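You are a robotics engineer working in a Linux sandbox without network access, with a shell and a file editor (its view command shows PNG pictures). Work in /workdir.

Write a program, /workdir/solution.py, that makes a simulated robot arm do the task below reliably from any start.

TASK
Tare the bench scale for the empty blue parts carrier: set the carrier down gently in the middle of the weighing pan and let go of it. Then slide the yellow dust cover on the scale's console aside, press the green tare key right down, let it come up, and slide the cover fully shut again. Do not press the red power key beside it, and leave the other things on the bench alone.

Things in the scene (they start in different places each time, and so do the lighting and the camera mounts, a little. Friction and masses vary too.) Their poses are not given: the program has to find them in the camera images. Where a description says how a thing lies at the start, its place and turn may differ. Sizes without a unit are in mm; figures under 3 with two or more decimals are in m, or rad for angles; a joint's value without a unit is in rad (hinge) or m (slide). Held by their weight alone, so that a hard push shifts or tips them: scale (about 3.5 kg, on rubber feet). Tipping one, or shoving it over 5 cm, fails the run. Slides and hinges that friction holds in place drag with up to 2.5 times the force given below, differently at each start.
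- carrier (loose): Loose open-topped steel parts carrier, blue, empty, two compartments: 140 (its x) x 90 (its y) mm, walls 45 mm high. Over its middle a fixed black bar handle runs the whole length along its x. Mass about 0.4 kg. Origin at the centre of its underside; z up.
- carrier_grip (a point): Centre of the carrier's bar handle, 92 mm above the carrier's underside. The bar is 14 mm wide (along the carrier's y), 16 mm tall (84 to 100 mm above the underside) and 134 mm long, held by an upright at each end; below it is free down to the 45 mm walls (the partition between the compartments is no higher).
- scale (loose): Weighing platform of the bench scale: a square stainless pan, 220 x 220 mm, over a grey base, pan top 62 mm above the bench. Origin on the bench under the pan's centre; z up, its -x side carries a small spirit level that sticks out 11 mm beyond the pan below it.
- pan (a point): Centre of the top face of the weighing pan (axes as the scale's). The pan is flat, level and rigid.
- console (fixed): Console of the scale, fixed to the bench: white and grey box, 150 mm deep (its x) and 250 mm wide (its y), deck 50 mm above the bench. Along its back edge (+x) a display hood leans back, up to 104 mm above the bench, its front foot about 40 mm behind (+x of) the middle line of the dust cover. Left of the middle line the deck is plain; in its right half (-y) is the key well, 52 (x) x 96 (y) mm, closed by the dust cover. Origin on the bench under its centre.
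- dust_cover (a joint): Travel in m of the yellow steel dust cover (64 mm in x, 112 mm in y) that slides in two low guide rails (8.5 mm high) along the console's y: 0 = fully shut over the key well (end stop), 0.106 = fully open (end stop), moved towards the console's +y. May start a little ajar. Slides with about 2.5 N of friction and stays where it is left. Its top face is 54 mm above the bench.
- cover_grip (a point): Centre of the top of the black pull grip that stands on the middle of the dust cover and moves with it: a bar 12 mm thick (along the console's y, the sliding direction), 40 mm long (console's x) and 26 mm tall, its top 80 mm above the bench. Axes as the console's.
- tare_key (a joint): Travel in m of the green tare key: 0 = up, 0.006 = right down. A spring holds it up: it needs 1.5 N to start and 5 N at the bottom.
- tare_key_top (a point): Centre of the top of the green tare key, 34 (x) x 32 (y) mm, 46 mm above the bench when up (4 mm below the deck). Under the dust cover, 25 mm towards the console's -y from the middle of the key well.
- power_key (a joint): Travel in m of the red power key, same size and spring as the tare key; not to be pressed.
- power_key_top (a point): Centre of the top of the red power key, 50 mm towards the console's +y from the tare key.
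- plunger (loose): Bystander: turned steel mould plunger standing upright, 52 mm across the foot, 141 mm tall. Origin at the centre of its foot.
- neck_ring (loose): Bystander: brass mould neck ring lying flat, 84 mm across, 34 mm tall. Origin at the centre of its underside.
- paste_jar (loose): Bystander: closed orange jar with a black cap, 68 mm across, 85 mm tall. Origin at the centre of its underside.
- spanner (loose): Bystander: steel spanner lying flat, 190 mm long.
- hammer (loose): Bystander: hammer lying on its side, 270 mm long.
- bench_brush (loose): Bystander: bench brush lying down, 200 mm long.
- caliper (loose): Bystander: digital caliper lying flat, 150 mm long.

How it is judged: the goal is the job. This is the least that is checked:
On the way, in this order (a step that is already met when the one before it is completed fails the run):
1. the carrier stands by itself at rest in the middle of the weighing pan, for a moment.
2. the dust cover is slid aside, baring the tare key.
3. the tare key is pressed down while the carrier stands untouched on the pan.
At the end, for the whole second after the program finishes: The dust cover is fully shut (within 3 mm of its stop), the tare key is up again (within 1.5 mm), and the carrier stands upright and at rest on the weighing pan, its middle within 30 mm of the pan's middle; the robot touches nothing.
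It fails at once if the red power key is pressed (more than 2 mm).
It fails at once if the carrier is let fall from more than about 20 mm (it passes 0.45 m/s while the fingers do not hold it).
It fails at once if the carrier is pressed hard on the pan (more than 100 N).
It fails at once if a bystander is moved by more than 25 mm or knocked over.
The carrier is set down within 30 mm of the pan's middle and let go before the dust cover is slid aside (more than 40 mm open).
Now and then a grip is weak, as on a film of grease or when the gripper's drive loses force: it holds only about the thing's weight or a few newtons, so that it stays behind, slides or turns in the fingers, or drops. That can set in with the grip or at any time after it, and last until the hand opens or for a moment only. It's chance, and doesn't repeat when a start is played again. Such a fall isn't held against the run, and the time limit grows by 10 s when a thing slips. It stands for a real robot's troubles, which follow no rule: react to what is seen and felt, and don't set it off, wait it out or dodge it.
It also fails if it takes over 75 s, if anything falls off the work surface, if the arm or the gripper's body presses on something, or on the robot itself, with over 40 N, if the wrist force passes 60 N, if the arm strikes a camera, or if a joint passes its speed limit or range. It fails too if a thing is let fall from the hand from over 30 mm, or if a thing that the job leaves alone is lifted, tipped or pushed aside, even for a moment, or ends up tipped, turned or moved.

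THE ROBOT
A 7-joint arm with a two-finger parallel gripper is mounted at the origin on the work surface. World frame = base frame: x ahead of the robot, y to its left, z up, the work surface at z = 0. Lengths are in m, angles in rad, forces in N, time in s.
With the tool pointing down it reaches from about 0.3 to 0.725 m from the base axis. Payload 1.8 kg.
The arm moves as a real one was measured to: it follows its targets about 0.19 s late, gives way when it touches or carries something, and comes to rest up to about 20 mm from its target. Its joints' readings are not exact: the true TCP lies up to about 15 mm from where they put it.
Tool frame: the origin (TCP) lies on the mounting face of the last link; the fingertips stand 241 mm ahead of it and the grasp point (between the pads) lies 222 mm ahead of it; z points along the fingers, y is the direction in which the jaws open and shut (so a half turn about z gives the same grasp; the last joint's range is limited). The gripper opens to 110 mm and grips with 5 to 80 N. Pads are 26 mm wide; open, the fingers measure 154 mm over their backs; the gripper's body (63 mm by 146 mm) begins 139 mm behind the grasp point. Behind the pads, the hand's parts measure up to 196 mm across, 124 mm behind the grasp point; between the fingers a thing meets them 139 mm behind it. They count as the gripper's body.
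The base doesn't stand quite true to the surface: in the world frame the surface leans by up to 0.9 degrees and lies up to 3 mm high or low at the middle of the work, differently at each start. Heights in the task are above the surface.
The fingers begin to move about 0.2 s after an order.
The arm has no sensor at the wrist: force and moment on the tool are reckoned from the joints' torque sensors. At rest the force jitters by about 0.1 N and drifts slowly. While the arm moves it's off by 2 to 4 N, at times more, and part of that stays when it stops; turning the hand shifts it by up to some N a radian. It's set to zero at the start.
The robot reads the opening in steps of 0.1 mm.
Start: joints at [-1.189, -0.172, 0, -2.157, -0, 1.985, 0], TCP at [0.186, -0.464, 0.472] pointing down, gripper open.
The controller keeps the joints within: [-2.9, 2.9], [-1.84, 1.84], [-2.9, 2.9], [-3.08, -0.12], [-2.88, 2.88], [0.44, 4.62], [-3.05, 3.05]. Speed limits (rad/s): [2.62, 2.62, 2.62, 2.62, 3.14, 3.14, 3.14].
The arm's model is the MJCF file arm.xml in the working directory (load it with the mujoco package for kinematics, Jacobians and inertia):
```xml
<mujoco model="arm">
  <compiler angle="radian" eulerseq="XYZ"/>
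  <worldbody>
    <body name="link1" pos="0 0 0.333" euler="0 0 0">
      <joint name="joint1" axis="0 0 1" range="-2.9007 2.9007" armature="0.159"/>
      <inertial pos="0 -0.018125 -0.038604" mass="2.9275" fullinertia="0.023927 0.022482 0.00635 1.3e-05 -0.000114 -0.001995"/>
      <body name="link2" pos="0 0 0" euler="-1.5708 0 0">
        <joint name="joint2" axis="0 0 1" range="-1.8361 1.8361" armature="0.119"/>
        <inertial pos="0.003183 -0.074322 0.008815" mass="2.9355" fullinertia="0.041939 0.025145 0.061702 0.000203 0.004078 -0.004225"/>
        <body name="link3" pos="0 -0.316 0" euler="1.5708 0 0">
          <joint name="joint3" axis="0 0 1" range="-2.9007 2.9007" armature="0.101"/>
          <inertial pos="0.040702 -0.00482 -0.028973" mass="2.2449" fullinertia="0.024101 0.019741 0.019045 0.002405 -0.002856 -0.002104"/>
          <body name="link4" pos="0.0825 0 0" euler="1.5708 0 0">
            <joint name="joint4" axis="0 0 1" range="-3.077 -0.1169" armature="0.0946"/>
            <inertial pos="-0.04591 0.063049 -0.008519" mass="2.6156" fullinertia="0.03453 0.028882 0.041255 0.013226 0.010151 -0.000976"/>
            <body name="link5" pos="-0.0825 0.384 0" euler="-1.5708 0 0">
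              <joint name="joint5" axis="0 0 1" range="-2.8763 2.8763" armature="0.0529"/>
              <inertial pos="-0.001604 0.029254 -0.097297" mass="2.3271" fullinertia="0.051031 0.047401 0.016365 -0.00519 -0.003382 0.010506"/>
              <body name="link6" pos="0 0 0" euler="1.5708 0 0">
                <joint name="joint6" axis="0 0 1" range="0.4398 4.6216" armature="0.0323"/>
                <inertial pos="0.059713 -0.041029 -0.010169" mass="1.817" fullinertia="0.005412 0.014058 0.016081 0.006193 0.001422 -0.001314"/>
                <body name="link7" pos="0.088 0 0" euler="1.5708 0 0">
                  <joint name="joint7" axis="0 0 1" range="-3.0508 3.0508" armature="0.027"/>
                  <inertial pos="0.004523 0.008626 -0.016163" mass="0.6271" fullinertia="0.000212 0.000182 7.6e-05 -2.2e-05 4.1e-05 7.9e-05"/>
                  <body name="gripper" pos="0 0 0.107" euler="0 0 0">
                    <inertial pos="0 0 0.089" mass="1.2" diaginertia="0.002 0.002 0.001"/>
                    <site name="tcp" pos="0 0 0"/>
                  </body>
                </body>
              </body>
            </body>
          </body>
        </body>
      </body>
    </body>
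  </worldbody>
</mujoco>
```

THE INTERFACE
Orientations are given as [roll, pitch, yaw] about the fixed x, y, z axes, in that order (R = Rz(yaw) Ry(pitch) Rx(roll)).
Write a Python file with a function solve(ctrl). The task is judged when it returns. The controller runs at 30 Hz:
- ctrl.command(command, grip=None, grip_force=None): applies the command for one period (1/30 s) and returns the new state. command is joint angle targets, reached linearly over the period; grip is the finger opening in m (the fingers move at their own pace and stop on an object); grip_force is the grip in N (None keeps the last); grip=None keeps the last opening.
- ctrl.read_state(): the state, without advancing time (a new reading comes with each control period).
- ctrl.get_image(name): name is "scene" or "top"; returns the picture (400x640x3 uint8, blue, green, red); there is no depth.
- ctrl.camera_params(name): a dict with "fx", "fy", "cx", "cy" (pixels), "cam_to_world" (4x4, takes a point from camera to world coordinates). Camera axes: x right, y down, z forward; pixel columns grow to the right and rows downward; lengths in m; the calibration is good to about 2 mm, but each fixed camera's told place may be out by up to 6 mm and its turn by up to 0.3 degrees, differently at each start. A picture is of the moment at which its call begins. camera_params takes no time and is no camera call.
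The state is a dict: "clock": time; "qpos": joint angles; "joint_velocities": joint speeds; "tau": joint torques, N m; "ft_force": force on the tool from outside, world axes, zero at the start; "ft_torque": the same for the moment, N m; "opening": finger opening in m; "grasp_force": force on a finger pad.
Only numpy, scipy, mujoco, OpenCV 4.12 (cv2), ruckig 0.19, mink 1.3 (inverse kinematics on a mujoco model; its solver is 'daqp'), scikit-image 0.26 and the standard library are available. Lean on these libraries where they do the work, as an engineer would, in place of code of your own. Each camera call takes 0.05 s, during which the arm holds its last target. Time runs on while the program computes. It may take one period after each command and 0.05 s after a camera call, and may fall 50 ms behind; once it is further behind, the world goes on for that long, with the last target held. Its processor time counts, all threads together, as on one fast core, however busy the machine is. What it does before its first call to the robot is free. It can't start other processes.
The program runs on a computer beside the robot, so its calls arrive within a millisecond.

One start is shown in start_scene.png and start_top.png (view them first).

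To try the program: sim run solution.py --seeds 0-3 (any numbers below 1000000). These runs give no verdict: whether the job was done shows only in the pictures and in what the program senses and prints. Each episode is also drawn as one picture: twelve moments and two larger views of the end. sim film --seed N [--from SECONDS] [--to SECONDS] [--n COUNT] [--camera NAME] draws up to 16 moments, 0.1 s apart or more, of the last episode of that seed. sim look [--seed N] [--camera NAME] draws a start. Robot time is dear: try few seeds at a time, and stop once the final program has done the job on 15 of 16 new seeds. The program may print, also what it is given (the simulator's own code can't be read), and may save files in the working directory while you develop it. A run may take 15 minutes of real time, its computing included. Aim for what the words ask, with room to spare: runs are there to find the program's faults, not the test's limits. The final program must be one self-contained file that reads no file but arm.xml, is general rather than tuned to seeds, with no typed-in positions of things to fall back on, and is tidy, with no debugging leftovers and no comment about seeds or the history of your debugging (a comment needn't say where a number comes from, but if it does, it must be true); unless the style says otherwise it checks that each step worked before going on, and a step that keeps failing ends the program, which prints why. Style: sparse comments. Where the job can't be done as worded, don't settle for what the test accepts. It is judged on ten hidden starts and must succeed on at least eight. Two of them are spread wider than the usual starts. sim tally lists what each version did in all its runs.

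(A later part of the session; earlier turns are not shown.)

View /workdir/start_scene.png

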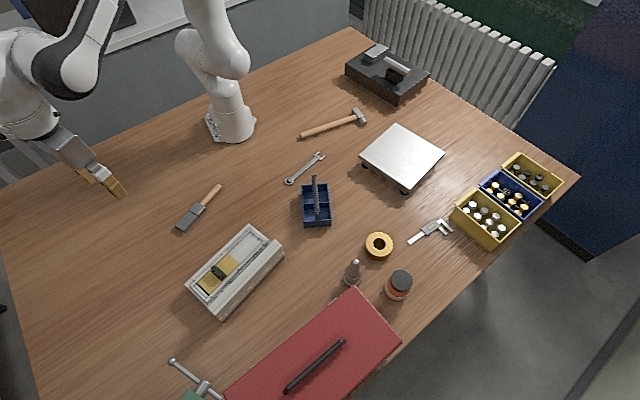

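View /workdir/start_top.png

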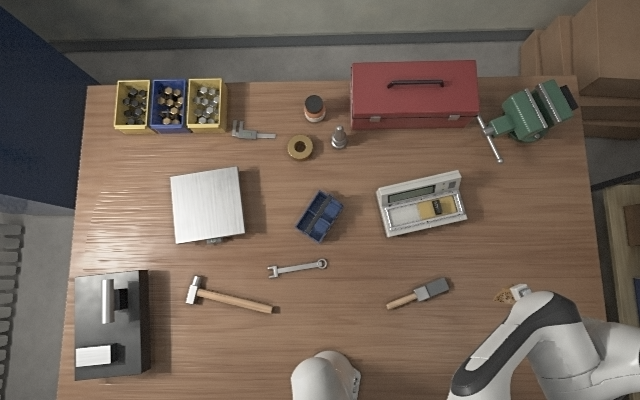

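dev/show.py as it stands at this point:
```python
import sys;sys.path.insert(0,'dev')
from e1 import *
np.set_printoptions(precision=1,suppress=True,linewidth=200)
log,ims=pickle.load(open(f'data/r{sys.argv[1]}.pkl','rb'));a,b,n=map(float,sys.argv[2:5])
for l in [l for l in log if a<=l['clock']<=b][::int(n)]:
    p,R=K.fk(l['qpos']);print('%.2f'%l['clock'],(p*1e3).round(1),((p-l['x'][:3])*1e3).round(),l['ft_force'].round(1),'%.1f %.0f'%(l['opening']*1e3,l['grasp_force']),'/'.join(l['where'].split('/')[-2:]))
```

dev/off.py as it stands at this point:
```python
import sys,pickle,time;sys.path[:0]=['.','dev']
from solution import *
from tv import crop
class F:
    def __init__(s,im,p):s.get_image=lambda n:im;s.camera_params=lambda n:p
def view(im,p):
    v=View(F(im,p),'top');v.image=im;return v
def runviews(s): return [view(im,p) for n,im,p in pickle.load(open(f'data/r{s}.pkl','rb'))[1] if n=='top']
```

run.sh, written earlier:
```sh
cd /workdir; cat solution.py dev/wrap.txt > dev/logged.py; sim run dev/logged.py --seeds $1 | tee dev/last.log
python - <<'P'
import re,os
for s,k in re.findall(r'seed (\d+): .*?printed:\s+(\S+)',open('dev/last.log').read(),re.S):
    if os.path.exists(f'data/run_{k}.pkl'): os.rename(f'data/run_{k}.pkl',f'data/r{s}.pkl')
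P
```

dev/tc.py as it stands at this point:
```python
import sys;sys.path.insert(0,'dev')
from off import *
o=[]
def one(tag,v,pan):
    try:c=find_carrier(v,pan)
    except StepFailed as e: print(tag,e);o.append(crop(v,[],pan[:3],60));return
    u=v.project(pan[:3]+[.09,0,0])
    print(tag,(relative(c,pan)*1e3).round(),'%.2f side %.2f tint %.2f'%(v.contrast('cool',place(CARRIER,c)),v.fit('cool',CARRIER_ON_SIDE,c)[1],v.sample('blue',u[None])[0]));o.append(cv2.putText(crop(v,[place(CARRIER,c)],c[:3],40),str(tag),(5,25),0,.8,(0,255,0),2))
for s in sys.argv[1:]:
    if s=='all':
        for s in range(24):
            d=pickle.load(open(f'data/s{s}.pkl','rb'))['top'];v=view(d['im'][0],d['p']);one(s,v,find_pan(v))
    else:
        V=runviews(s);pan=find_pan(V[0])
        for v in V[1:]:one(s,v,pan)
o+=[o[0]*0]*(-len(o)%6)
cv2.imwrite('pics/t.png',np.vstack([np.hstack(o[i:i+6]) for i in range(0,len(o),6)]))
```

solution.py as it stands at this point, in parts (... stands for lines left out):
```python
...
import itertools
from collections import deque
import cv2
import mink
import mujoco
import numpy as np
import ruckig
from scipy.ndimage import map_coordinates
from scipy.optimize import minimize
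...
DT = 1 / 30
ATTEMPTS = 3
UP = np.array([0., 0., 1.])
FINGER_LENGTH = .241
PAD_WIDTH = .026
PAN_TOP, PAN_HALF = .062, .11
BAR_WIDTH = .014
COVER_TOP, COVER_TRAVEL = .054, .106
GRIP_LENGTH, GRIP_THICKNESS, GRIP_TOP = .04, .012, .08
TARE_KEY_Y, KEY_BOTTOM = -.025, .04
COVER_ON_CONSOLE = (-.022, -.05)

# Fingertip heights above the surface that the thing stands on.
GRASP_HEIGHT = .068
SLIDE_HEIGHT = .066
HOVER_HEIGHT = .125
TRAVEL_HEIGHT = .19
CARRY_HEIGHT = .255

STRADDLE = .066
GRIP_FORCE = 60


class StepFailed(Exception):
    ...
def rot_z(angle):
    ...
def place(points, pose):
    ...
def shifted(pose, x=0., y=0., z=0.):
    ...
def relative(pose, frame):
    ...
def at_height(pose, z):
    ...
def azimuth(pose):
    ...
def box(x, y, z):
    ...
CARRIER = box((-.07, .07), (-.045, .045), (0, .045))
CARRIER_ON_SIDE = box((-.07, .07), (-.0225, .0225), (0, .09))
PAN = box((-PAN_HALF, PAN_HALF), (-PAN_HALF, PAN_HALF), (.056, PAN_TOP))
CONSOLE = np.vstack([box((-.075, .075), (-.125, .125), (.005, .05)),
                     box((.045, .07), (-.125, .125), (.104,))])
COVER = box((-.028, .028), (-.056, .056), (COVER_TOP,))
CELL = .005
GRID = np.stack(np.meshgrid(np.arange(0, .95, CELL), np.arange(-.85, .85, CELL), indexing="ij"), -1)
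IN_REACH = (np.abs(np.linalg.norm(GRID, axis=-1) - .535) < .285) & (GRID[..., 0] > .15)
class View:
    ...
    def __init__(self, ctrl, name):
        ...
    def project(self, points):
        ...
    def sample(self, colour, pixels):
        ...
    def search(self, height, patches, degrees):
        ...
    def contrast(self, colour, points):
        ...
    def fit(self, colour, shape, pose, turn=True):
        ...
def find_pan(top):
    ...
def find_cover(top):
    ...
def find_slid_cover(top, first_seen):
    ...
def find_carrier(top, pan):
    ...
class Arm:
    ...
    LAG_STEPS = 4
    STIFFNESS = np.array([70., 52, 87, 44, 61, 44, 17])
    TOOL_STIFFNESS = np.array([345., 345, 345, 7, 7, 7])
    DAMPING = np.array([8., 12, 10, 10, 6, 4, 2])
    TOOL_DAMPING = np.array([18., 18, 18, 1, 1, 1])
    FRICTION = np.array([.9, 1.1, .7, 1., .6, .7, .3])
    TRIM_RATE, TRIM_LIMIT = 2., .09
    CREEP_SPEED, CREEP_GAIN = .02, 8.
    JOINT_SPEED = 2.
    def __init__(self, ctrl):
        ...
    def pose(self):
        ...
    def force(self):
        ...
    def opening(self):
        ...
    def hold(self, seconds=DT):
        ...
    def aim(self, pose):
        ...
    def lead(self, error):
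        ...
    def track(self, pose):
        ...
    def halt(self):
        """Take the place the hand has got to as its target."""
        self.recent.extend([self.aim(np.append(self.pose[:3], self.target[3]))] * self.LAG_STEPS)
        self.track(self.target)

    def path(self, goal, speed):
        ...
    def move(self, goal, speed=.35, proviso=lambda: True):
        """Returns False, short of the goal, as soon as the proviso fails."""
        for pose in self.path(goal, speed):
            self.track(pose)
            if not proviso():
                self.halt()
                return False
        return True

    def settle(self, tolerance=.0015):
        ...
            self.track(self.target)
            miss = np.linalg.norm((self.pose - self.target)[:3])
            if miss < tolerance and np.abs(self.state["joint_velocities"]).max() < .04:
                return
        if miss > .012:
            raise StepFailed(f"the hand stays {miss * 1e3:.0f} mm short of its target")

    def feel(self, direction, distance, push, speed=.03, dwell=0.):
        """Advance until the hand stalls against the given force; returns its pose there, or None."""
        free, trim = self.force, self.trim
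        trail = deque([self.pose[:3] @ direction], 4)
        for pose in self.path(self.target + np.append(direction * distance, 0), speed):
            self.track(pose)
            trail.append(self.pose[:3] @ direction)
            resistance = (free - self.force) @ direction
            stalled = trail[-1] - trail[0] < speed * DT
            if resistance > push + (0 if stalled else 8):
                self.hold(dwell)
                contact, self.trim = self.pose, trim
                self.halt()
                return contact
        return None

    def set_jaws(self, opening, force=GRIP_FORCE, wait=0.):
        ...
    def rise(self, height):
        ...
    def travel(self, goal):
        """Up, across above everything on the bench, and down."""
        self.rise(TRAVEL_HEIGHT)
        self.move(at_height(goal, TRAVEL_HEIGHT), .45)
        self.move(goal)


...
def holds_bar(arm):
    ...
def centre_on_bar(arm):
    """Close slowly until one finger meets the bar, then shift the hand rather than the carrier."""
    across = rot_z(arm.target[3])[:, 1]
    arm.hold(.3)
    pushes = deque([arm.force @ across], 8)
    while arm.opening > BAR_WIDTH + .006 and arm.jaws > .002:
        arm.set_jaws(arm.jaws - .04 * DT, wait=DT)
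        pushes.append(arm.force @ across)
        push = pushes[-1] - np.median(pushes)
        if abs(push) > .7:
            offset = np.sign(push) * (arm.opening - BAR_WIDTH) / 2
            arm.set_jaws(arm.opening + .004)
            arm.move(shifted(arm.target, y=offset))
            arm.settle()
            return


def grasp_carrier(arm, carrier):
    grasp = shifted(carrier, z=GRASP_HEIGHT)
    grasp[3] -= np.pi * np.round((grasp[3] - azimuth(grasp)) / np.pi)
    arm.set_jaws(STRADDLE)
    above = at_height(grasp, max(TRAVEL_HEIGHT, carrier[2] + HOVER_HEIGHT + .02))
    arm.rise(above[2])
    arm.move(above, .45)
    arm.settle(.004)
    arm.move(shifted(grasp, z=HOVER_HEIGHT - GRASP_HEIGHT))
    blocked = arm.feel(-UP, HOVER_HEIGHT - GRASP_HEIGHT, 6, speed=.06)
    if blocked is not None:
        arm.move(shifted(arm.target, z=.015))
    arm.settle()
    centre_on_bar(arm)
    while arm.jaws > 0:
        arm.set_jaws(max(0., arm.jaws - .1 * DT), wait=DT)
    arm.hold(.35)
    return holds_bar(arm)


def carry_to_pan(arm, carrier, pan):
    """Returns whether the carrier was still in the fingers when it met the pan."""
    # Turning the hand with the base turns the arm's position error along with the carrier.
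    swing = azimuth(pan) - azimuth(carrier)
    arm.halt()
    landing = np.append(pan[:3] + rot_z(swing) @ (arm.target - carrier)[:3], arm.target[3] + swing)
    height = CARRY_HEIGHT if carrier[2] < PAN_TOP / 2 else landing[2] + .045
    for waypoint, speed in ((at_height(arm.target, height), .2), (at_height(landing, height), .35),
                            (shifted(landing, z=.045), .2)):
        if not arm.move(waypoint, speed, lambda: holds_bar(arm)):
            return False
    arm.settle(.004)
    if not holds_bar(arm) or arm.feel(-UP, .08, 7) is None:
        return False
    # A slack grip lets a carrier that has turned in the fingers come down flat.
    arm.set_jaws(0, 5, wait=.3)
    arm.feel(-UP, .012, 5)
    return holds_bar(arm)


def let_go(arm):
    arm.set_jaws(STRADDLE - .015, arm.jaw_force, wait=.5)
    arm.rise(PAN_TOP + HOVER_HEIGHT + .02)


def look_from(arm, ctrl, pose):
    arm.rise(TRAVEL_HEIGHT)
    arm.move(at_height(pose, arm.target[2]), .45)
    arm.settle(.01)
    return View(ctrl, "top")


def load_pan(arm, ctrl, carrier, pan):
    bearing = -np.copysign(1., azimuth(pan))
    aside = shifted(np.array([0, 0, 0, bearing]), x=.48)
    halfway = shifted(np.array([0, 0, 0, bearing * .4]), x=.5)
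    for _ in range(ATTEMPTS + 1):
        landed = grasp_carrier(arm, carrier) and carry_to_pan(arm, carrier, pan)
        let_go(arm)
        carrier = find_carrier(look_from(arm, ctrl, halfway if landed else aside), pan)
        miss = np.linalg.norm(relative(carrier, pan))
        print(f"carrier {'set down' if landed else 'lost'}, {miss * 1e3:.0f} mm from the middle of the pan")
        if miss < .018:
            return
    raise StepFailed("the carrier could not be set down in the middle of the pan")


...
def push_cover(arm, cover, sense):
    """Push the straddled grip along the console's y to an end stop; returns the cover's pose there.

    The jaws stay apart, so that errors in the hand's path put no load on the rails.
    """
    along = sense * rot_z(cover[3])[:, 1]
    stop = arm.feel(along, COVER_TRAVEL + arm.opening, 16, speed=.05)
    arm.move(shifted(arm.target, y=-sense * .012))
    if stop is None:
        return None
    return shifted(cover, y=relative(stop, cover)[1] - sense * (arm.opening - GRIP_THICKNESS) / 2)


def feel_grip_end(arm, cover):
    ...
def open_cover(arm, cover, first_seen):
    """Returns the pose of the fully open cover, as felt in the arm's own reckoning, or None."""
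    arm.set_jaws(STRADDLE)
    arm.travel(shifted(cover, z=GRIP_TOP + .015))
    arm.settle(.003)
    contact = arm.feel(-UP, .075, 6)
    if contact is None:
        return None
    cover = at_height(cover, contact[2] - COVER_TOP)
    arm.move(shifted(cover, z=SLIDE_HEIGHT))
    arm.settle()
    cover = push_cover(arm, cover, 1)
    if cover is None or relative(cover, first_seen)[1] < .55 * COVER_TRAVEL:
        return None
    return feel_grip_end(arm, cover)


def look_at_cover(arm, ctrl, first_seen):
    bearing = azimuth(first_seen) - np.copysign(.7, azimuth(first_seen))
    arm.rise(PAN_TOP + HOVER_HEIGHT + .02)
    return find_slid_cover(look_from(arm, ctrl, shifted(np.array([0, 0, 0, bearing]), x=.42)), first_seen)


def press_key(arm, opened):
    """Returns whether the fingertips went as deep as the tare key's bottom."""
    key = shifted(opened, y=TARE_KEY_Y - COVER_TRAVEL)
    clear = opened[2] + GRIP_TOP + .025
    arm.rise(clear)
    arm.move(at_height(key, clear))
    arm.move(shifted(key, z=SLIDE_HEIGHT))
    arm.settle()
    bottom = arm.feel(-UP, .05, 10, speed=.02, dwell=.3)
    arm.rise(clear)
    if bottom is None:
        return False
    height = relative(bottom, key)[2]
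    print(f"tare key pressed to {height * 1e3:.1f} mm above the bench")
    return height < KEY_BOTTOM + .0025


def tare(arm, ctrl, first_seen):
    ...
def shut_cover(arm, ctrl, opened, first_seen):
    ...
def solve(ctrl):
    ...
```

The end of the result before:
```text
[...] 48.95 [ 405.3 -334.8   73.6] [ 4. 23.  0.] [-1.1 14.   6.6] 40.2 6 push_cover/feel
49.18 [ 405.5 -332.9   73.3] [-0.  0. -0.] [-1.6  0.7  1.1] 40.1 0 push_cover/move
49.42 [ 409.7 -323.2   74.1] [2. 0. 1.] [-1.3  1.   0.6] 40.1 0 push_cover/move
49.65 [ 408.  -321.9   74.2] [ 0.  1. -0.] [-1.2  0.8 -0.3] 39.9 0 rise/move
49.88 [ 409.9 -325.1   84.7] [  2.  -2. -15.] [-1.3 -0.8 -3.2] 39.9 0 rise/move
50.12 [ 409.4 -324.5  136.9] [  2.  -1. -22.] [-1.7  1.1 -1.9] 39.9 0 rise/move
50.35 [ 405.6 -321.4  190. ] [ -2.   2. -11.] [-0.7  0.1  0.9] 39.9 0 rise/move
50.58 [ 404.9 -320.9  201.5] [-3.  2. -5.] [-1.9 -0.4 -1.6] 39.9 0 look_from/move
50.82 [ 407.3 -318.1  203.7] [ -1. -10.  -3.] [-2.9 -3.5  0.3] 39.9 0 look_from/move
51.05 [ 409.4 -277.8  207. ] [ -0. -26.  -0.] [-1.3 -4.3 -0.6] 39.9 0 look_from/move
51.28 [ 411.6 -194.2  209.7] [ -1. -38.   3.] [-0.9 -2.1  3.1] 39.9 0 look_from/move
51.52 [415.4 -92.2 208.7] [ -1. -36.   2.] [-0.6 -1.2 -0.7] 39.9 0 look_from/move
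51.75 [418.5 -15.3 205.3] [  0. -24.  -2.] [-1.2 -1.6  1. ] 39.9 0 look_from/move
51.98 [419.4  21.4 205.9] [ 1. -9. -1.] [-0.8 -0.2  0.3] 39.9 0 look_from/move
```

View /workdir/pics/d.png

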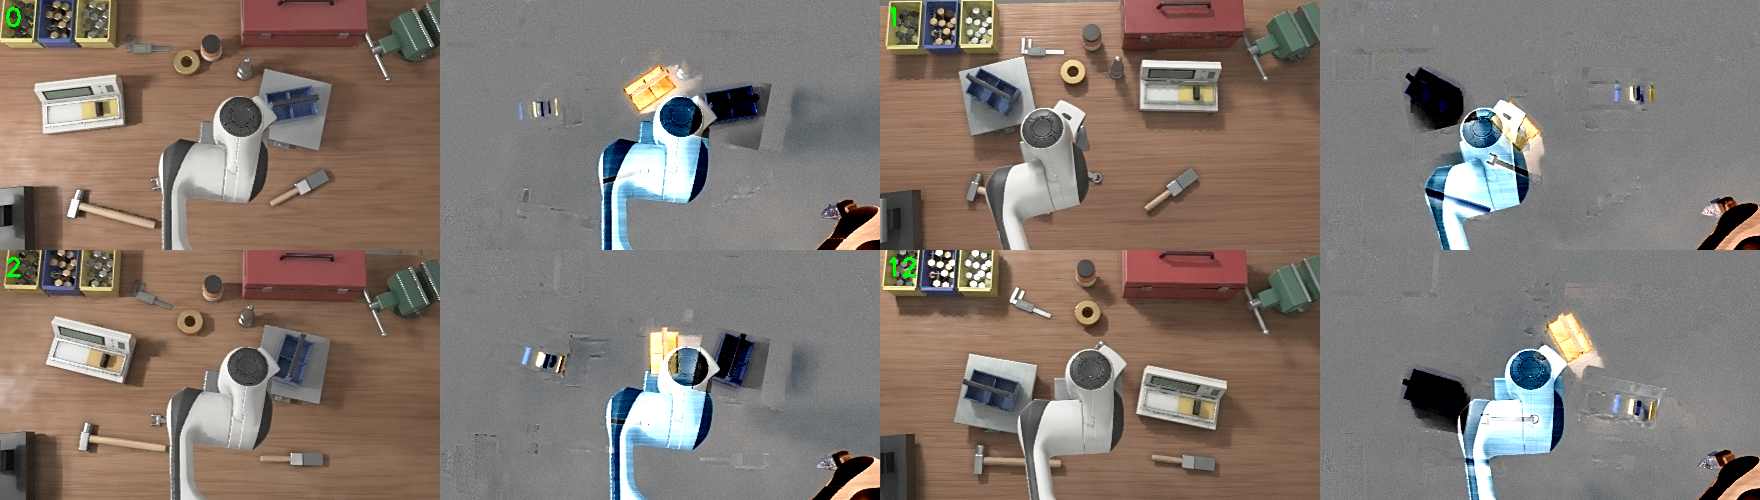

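```bash
cd /workdir; python - <<'E'
s=open('solution.py').read()
def rep(a,b):
    global s
    assert s.count(a)==1,a
    s=s.replace(a,b)
rep('''        """Take the place the hand has got to as its target."""''','''        """Plan on from where the hand has got to. It keeps pressing until it next moves."""''')
rep('''* self.LAG_STEPS)
        self.track(self.target)
''','''* self.LAG_STEPS)
''')
rep('''                self.halt()
                return False''','''                self.halt()
                self.settle(.01)
                return False''')
rep(', dwell=0.):','):')
rep('''                self.hold(dwell)
                contact, self.trim = self.pose, trim
                self.halt()
                return contact''','''                self.trim = trim
                self.halt()
                return self.pose''')
rep(''', dwell=.3)
''',''')
    arm.hold(.3)
''')
rep("arm.feel(-UP, .012, 5)","arm.feel(-UP, .02, 1)")
rep("COVER_TRAVEL + arm.opening, 16","COVER_TRAVEL + arm.opening + .03, 16")
rep("TRAVEL_HEIGHT = .19","TRAVEL_HEIGHT = .21")
rep('''    above = at_height(grasp, max(TRAVEL_HEIGHT, carrier[2] + HOVER_HEIGHT + .02))
    arm.rise(above[2])
    arm.move(above, .45)
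    arm.settle(.004)
''','''    arm.travel(grasp)
''')
rep('''        """Up, across above everything on the bench, and down."""
        self.rise(TRAVEL_HEIGHT)
        self.move(at_height(goal, TRAVEL_HEIGHT), .45)
        self.move(goal)
''','''        """Up, and across above everything on the bench to over the goal."""
        self.rise(TRAVEL_HEIGHT)
        self.move(at_height(goal, TRAVEL_HEIGHT), .45)
        self.settle(.006)


def look_at(arm, thing, side):
    """Swing the arm to one side (+1 left, -1 right) of a thing and take the top view."""
    arm.travel(shifted(np.array([0, 0, 0, azimuth(thing) + .95 * side]), x=.46))
    return View(arm.ctrl, "top")
''')
a=s.index('def let_go');b=s.index('        miss = np.linalg.norm(relative(carrier')
s=s[:a]+'''def load_pan(arm, carrier, pan):
    side = -np.sign(pan[1])
    for _ in range(ATTEMPTS + 1):
        landed = grasp_carrier(arm, carrier) and carry_to_pan(arm, carrier, pan)
        arm.set_jaws(.05, arm.jaw_force, wait=.45)
        carrier = find_carrier(look_at(arm, pan if landed else carrier, side), pan)
'''+s[b:]
rep('''    arm.travel(shifted(cover, z=GRIP_TOP + .015))
''','''    arm.travel(cover)
    arm.move(shifted(cover, z=GRIP_TOP + .02))
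''')
a=s.index('def look_at_cover');b=s.index('def press_key')
s=s[:a]+'''def look_at_cover(arm, first_seen):
    return find_slid_cover(look_at(arm, first_seen, -np.sign(first_seen[1])), first_seen)


'''+s[b:]
s=s.replace('arm, ctrl, ','arm, ')
open('solution.py','w').write(s)
E
bash dev/run.sh 16-19; python dev/show.py 16 12.5 16.5 2
```

```text
seed 16: ran (46.89 s, 0.91 s of it while the program computed)
  peaks (forces smoothed over 0.04 s; joint_speed as a share of its limit): {'wrist_N': 19.9, 'joint_speed': 0.51}
  printed:
    0.31627
    carrier set down, 2 mm from the middle of the pan
    cover open, felt [ 6. 98. 10.] mm from where it was first seen
    tare key pressed to 40.2 mm above the bench
    cover slid back 111.3 mm, seen -6.6 mm from where it began
    scale tared
seed 17: ran (19.06 s, 0.89 s of it while the program computed)
  peaks (forces smoothed over 0.04 s; joint_speed as a share of its limit): {'wrist_N': 9.55, 'joint_speed': 0.37}
  printed:
    0.33649
    stopped: the carrier is not to be seen standing upright
seed 18: ran (46.28 s, 0.87 s of it while the program computed)
  peaks (forces smoothed over 0.04 s; joint_speed as a share of its limit): {'wrist_N': 19.53, 'joint_speed': 0.42}
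  printed:
    0.30781
    carrier set down, 3 mm from the middle of the pan
    cover open, felt [ 2. 93.  6.] mm from where it was first seen
    tare key pressed to 39.7 mm above the bench
    cover slid back 111.7 mm, seen -1.7 mm from where it began
    scale tared
seed 19: ran (45.13 s, 0.88 s of it while the program computed)
  peaks (forces smoothed over 0.04 s; joint_speed as a share of its limit): {'wrist_N': 20.07, 'joint_speed': 0.51}
  printed:
    0.32565
    carrier set down, 4 mm from the middle of the pan
    cover open, felt [ 0. 83.  4.] mm from where it was first seen
    tare key pressed to 39.6 mm above the bench
    cover slid back 112.4 mm, seen -7.7 mm from where it began
    scale tared
seed 16 drawn, picture: /workdir/pics/film_35_16.png
seed 17 drawn, picture: /workdir/pics/film_35_17.png
seed 18 drawn, picture: /workdir/pics/film_35_18.png
seed 19 drawn, picture: /workdir/pics/film_35_19.png
4 run
12.50 [582.5 246.7 161.8] [-0. -0.  3.] [ 1.3  1.5 -2.5] 11.4 60 carry_to_pan/feel
12.57 [582.7 246.8 159.4] [ 0. -0.  3.] [ 1.7  1.8 -3.8] 11.4 60 carry_to_pan/feel
12.63 [582.8 246.9 157.2] [ 0. -0.  2.] [-0.1  1.6 -4. ] 11.4 60 carry_to_pan/feel
12.70 [582.8 246.9 155.3] [ 0. -0.  3.] [ 1.6  1.2 -4.1] 11.4 60 carry_to_pan/feel
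12.77 [582.8 246.9 153.6] [ 0. -0.  3.] [ 1.9 -0.3 -3.9] 11.4 60 carry_to_pan/feel
12.83 [582.8 246.9 152. ] [ 0. -0.  3.] [ 2.3  0.5 -3.6] 11.4 60 carry_to_pan/feel
12.90 [582.7 246.9 150.3] [ 0. -0.  4.] [ 1.9  1.6 -3.2] 11.4 60 carry_to_pan/feel
12.97 [582.8 247.  148.4] [ 0. -0.  4.] [ 2.2  1.5 -3.5] 11.4 60 carry_to_pan/feel
13.03 [582.9 247.1 146.3] [ 0. -0.  4.] [ 2.1  1.3 -4.1] 11.4 60 carry_to_pan/feel
13.10 [583.  247.1 144.1] [ 0. -0.  3.] [ 2.4  0.6 -4. ] 11.4 60 carry_to_pan/feel
13.17 [583.1 247.2 141.8] [ 0. -0.  3.] [ 2.2  0.8 -3.1] 11.4 60 carry_to_pan/feel
13.23 [583.2 247.2 139.5] [ 0. -0.  3.] [ 3.   0.4 -2.8] 11.4 60 carry_to_pan/feel
13.30 [583.2 247.2 137.4] [ 0. -0.  3.] [ 3.2  0.6 -2.3] 11.4 60 carry_to_pan/feel
13.37 [583.1 247.2 135.4] [ 0. -0.  3.] [ 2.7  1.5 -3.1] 11.4 60 carry_to_pan/feel
13.43 [583.1 247.2 133.6] [ 0. -0.  3.] [ 4.   1.5 -2.5] 11.4 60 carry_to_pan/feel
13.50 [583.  247.1 131.8] [ 0. -0.  3.] [ 4.1  0.7 -1.9] 11.4 60 carry_to_pan/feel
13.57 [583.  247.1 130. ] [ 0. -0.  3.] [ 3.8  0.5 -1.3] 11.4 60 carry_to_pan/feel
13.63 [583.2 247.4 128.8] [0. 0. 4.] [ 3.4  0.1 -0.3] 11.4 60 carry_to_pan/feel
13.70 [583.5 247.6 128.8] [1. 0. 6.] [ 2.5 -0.   1.2] 11.4 60 carry_to_pan/feel
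13.77 [583.5 247.7 128.8] [1. 0. 8.] [ 2.1 -0.2  2.7] 11.4 60 carry_to_pan/feel
13.83 [584.  247.9 128.7] [ 0.  0. -0.] [ 1.2 -0.2  2.9] 13.3 5 carry_to_pan/set_jaws
13.90 [584.5 248.1 128.7] [ 1.  0. -0.] [0.9 0.1 3.4] 13.3 5 carry_to_pan/set_jaws
13.97 [584.8 248.2 128.7] [ 1.  1. -0.] [ 1.2 -0.3  3.6] 13.3 5 carry_to_pan/set_jaws
14.03 [585.1 248.4 128.5] [ 2.  1. -0.] [ 2.3 -0.9  2. ] 13.3 5 carry_to_pan/set_jaws
14.10 [585.3 248.4 128.1] [ 2.  1. -1.] [ 2.4 -0.9  2.2] 13.3 5 carry_to_pan/feel
14.17 [585.5 248.5 128. ] [2. 1. 0.] [ 1.7 -0.6  0.5] 13.3 5 carry_to_pan/feel
14.23 [585.8 248.6 129.4] [2. 1. 3.] [ 2.3 -0.1 -0.1] 13.3 5 carry_to_pan/feel
14.30 [586.4 248.9 130.8] [3. 1. 7.] [ 2.7  0.8 -3.5] 13.4 5 carry_to_pan/feel
14.37 [586.3 248.9 130.4] [3. 1. 8.] [1.9 1.1 0.7] 13.4 5 carry_to_pan/feel
14.43 [586.3 248.9 130.4] [ 3.  1. 10.] [1.1 0.9 1.3] 13.4 5 carry_to_pan/feel
14.50 [586.3 248.9 130.4] [ 3.  1. 12.] [0.9 0.9 1.3] 13.4 5 carry_to_pan/feel
14.57 [586.3 248.9 130.3] [ 3.  1. 14.] [0.8 0.8 2.2] 13.4 5 carry_to_pan/feel
14.63 [586.2 248.8 130.2] [-0. -0. -0.] [0.6 0.9 4.1] 13.4 5 load_pan/set_jaws
14.70 [586.2 248.8 130.1] [-0.  0. -0.] [0.2 0.9 5.4] 13.4 5 load_pan/set_jaws
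14.77 [586.2 248.8 130.1] [-0. -0. -0.] [0.2 0.7 5.4] 13.4 5 load_pan/set_jaws
14.83 [586.3 248.9 129.8] [ 0.  0. -0.] [1.3 1.1 1.1] 18.2 0 load_pan/set_jaws
14.90 [586.1 248.8 127.7] [-0. -0. -3.] [2.1 1.7 1.7] 38.1 0 load_pan/set_jaws
14.97 [585.9 248.7 124.6] [-0. -0. -6.] [2.1 1.7 1.2] 47.1 0 load_pan/set_jaws
15.03 [585.7 248.6 121.7] [-1. -0. -9.] [2.1 1.5 1.1] 49.3 0 load_pan/set_jaws
15.10 [585.6 248.6 119.6] [ -1.  -0. -11.] [2.1 1.2 0.9] 49.8 0 rise/move
15.17 [585.8 248.6 118.9] [ -0.  -0. -12.] [-0.   0.2 -1.3] 49.9 0 rise/move
15.23 [587.6 249.4 123. ] [  1.   1. -11.] [ 1.6  1.  -3.3] 50.0 0 rise/move
15.30 [590.9 250.8 132.6] [ 5.  2. -8.] [ 2.8  0.7 -2.4] 50.0 0 rise/move
15.37 [593.8 252.  146. ] [ 7.  3. -4.] [ 1.7  2.5 -2.7] 50.0 0 rise/move
15.43 [595.  252.6 161.6] [ 9.  4. -1.] [ 0.9  0.7 -1.2] 50.0 0 rise/move
15.50 [594.5 252.4 177.4] [8. 4. 2.] [ 1.9  1.4 -1. ] 50.0 0 rise/move
15.57 [592.8 251.6 191.8] [7. 3. 4.] [ 2.8  1.2 -0.4] 50.0 0 rise/move
15.63 [590.5 250.6 203.3] [4. 2. 5.] [1.5 2.1 2.2] 50.0 0 rise/move
15.70 [588.6 249.8 210.6] [2. 1. 5.] [1.3 1.2 1.6] 50.0 0 rise/move
15.77 [586.8 249.1 212.9] [1. 0. 4.] [1.9 1.7 1.3] 50.0 0 rise/move
15.83 [586.  248.7 211.5] [-0. -0.  2.] [1.5 2.6 1. ] 50.0 0 rise/move
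15.90 [585.1 248.3 208.9] [-1. -0. -1.] [1.9 1.3 1.5] 50.0 0 rise/move
15.97 [584.3 248.  206.6] [-2. -1. -3.] [1.5 0.1 0.1] 50.0 0 travel/move
16.03 [584.2 248.  206.3] [-1.  1. -4.] [ 1.3 -0.   0.9] 50.0 0 travel/move
16.10 [584.3 247.7 207.3] [ 1.  5. -3.] [1.5 0.9 0.7] 50.0 0 travel/move
16.17 [583.4 245.  208.6] [ 3. 10. -1.] [ 2.5  3.3 -0.2] 50.0 0 travel/move
16.23 [580.9 238.8 209.9] [ 4. 15. -0.] [ 2.9  3.6 -0.5] 50.0 0 travel/move
16.30 [577.  228.9 211. ] [ 6. 19.  1.] [ 3.4  4.1 -0.7] 50.0 0 travel/move
16.37 [571.6 215.4 211.9] [ 8. 23.  2.] [ 2.8  5.  -0.2] 50.0 0 travel/move
16.43 [564.8 198.6 212.6] [ 9. 27.  3.] [ 3.5  3.9 -0.3] 50.0 0 travel/move
16.50 [556.8 178.5 213.1] [11. 31.  3.] [ 1.7  3.7 -0.3] 50.0 0 travel/move
```

View /workdir/pics/film_35_17.png

```bash
cd /workdir; cp data/r17.pkl data/r17a.pkl; python dev/show.py 17 7 16 6; python - <<'E'
import sys;sys.path.insert(0,'dev')
from off import *
a=[];b=[];c=[]
for s in(17,2,0,14,19,1):
    V=runviews(s);pan=find_pan(V[0]);v=V[1]
    r=v.search(.04, [("blue", (0, 0), (.072, .047))], range(0, 180, 10));r[:3]+=(v.origin-r[:3])*PAN_TOP/v.origin[2]
    f,k=v.fit('cool',CARRIER,r);print(s,relative(r,pan),relative(f,pan),k,v.fit('cool',CARRIER_ON_SIDE,r)[1])
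    a.append(crop(v,[place(CARRIER,f)],pan[:3],45))
    for l,n,o in((b,'blue',0),(c,'cool',3)):
        v.image=np.repeat(np.clip((v.colours[n]+o)*127+100,0,255).astype('u1')[...,None],3,2);l.append(crop(v,[],pan[:3],45))
cv2.imwrite('pics/t.png',np.vstack([np.hstack(x) for x in(a,b,c)]))
E
```

View /workdir/pics/t.png

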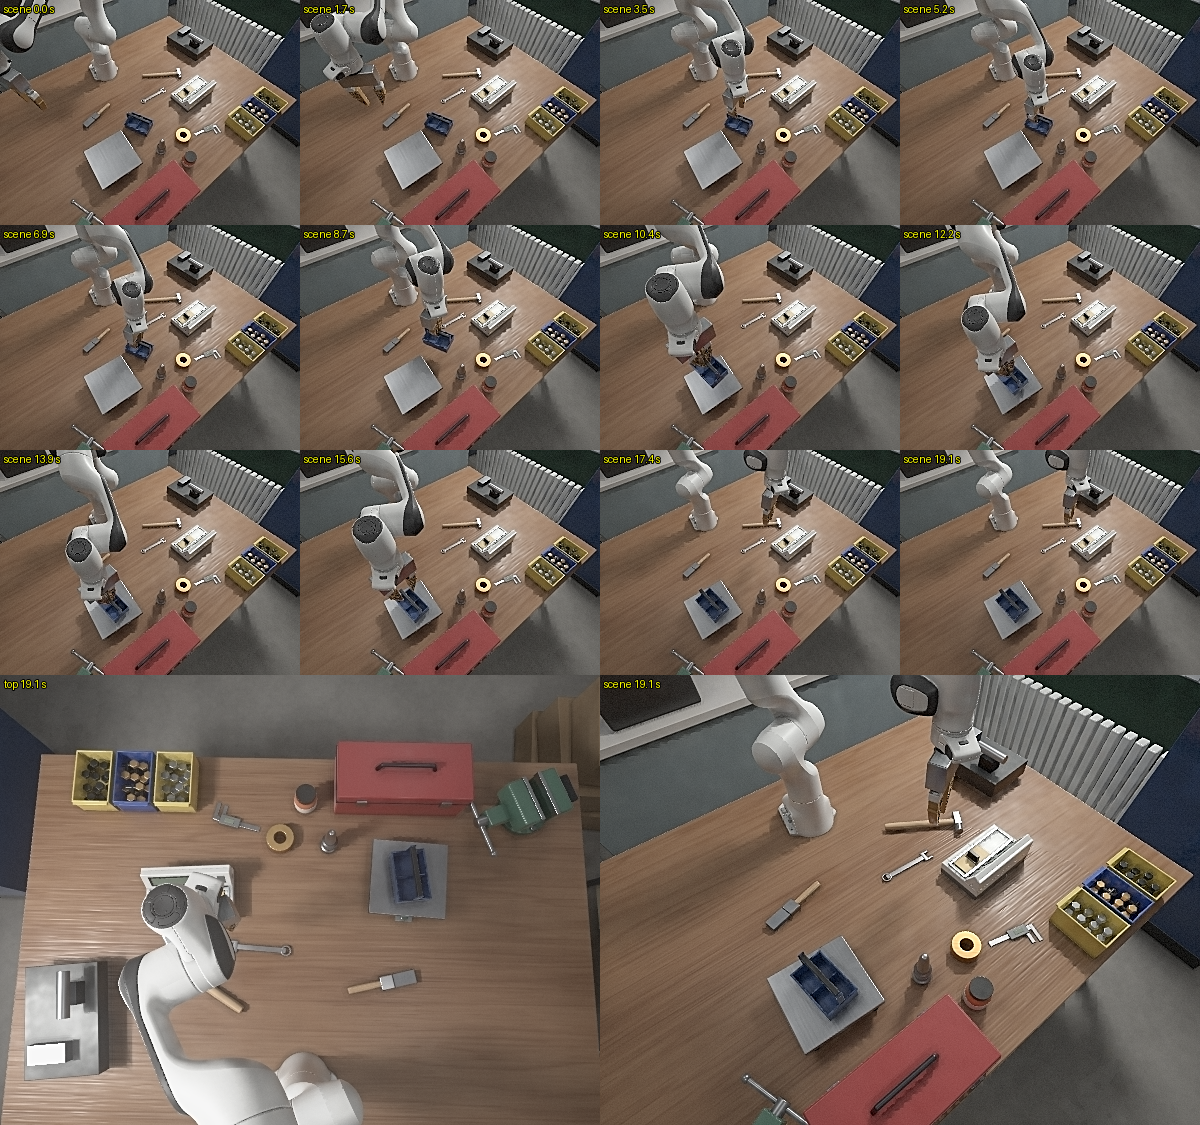

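```text
7.02 [486.2 -75.9  68.1] [0. 2. 0.] [-1.7 -0.6 -0.3] 44.7 0 centre_on_bar/settle
7.22 [486.  -77.3  68.1] [0. 0. 0.] [-1.5 -1.   0. ] 44.7 0 grasp_carrier/set_jaws
7.42 [485.9 -77.7  68.1] [0. 0. 0.] [-1.1 -0.6 -0.1] 34.4 0 grasp_carrier/set_jaws
7.62 [485.7 -77.6  68. ] [-0.  0.  0.] [-1.4 -0.9  0.5] 14.6 0 load_pan/grasp_carrier
7.82 [485.7 -77.7  68.1] [-0. -0.  0.] [-0.6 -0.7 -0.1] 11.5 60 load_pan/grasp_carrier
8.02 [485.7 -77.7  68.1] [ 0. -0. -2.] [-0.8 -0.8 -0.6] 11.5 60 carry_to_pan/move
8.22 [485.9 -77.7  74.9] [  0.  -0. -19.] [-0.4 -1.6 -5.9] 11.5 60 carry_to_pan/move
8.42 [484.9 -77.6 109.2] [ -1.   0. -24.] [-0.6 -0.4 -4.3] 11.5 60 carry_to_pan/move
8.62 [484.  -77.4 151.6] [ -2.   0. -22.] [-2.  -0.7 -3.9] 11.5 60 carry_to_pan/move
8.82 [483.8 -77.4 193.1] [ -2.   0. -21.] [ 0.1 -0.8 -3.2] 11.5 60 carry_to_pan/move
9.02 [483.8 -77.4 232. ] [ -2.   0. -15.] [ 0.2 -2.  -4. ] 11.5 60 carry_to_pan/move
9.22 [483.  -77.2 250.6] [-3.  0. -4.] [-1.1  0.8 -2.2] 11.5 60 carry_to_pan/move
9.42 [483.2 -77.6 251. ] [-4.  4. -4.] [-0.9  1.6 -3.4] 11.5 60 carry_to_pan/move
9.62 [488.8 -92.4 252.6] [-8. 17. -2.] [-2.3  1.8 -3.3] 11.5 60 carry_to_pan/move
9.82 [ 508.9 -136.4  254.5] [-9. 30. -0.] [-1.6  0.6 -2.4] 11.5 60 carry_to_pan/move
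10.02 [ 537.2 -200.4  256. ] [-4. 31.  1.] [-0.3 -0.7 -1.7] 11.5 60 carry_to_pan/move
10.22 [ 559.6 -260.9  256.6] [ 1. 19.  2.] [ 0.3  0.4 -1.9] 11.5 60 carry_to_pan/move
10.42 [ 565.3 -294.5  256.6] [0. 4. 2.] [ 0.3 -2.1 -2.4] 11.5 60 carry_to_pan/move
10.62 [ 562.4 -299.8  256.3] [-3.  0.  2.] [ 0.4 -1.8 -3.1] 11.5 60 carry_to_pan/move
10.82 [ 560.4 -298.6  251.8] [-5.  1. 12.] [ 0.5 -2.6 -0.7] 11.5 60 carry_to_pan/move
11.02 [ 557.5 -297.1  220. ] [-8.  3. 17.] [ 0.   0.2 -0.3] 11.5 60 carry_to_pan/move
11.22 [ 561.1 -299.   185.1] [-4.  1.  7.] [-1.5 -0.1 -3.2] 11.5 60 carry_to_pan/move
11.42 [ 565.7 -301.3  178. ] [ 0. -1.  3.] [-1.3 -1.8 -3. ] 11.5 60 carry_to_pan/settle
11.62 [ 565.6 -300.8  176.6] [ 0. -1.  5.] [-0.1 -1.8 -2.8] 11.5 60 carry_to_pan/feel
11.82 [ 564.  -299.9  168.6] [-1. -0.  3.] [ 0.4 -2.8 -1.5] 11.5 60 carry_to_pan/feel
12.02 [ 564.4 -300.1  162.1] [-1. -0.  3.] [-0.3 -1.8 -0.5] 11.5 60 carry_to_pan/feel
12.22 [ 564.7 -300.1  157.1] [-1. -0.  4.] [-1.  -1.5  0.1] 11.5 60 carry_to_pan/feel
12.42 [ 565.3 -300.2  150.9] [-0. -0.  3.] [-1.9 -0.7 -0.8] 11.5 60 carry_to_pan/feel
12.62 [ 565.5 -300.3  144.1] [ 0. -0.  3.] [-1.4 -0.8 -1. ] 11.5 60 carry_to_pan/feel
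12.82 [ 565.5 -300.2  138.4] [ 0. -0.  3.] [-1.  -1.5 -1.9] 11.5 60 carry_to_pan/feel
13.02 [ 565.6 -300.2  132.7] [ 0. -0.  3.] [-1.  -2.  -1.7] 11.5 60 carry_to_pan/feel
13.22 [ 566.6 -300.5  129.4] [ 1. -1.  6.] [-1.7 -1.7  1.7] 11.5 60 carry_to_pan/feel
13.42 [ 567.4 -300.9  129. ] [ 0. -0. -0.] [-3.  -1.7  6.2] 13.4 5 carry_to_pan/set_jaws
13.62 [ 568.  -301.3  129.1] [ 1. -0. -0.] [-3.6 -1.3  5.7] 13.4 5 carry_to_pan/set_jaws
13.82 [ 568.2 -301.3  129.8] [ 1. -1.  3.] [-1.9 -1.8 -2.1] 13.4 5 carry_to_pan/feel
14.02 [ 568.1 -301.3  129.3] [ 1. -1.  9.] [-2.6 -2.2  0.8] 13.4 5 carry_to_pan/feel
14.22 [ 568.1 -301.3  129. ] [ 1. -1. 14.] [-3.4 -1.7  5.1] 13.4 5 carry_to_pan/feel
14.42 [ 568.1 -301.3  128.7] [ 0. -0. -0.] [-4.6 -0.8 10.1] 13.4 5 load_pan/set_jaws
14.62 [ 568.3 -301.4  124.6] [ 0. -0. -4.] [-2.  -2.2  2.7] 38.3 0 load_pan/set_jaws
14.82 [ 567.9 -301.2  111.3] [ -0.   0. -18.] [-0.2  0.9  0.6] 49.8 0 rise/move
15.02 [ 571.9 -303.3  125.8] [  4.  -2. -13.] [-0.1 -0.5 -1.7] 50.0 0 rise/move
15.22 [ 574.6 -304.7  177.6] [ 6. -3.  3.] [-0.4 -0.4  0.7] 50.0 0 rise/move
15.42 [ 568.8 -301.7  212.8] [ 1. -0.  8.] [-0.4 -1.3  0.3] 50.0 0 rise/move
15.62 [ 566.4 -300.4  211.1] [-2.  1.  1.] [ 0.  -1.9  1.6] 50.0 0 rise/move
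15.82 [ 565.7 -299.4  207.2] [-0. -4. -3.] [-0.4 -2.6  1.7] 50.0 0 travel/move
17 [-0.008  0.04   0.   ] [-0.003  0.042  0.   ] 0.19575872552845514 0.24722559770126448
2 [0.009 0.004 0.   ] [ 0.012 -0.     0.   ] 0.5270197192226989 0.25265024488484433
0 [0.008 0.003 0.   ] [0.005 0.006 0.   ] 0.5432758323754159 0.40784440486689216
14 [0.005 0.01  0.   ] [0.003 0.007 0.   ] 0.8308985236762855 0.5297081682982886
19 [0.003 0.005 0.   ] [0.    0.004 0.   ] 0.47478725055549087 0.04752744031746552
1 [0.007 0.005 0.   ] [0.004 0.005 0.   ] 0.7442362438823569 0.4349123552366793
```

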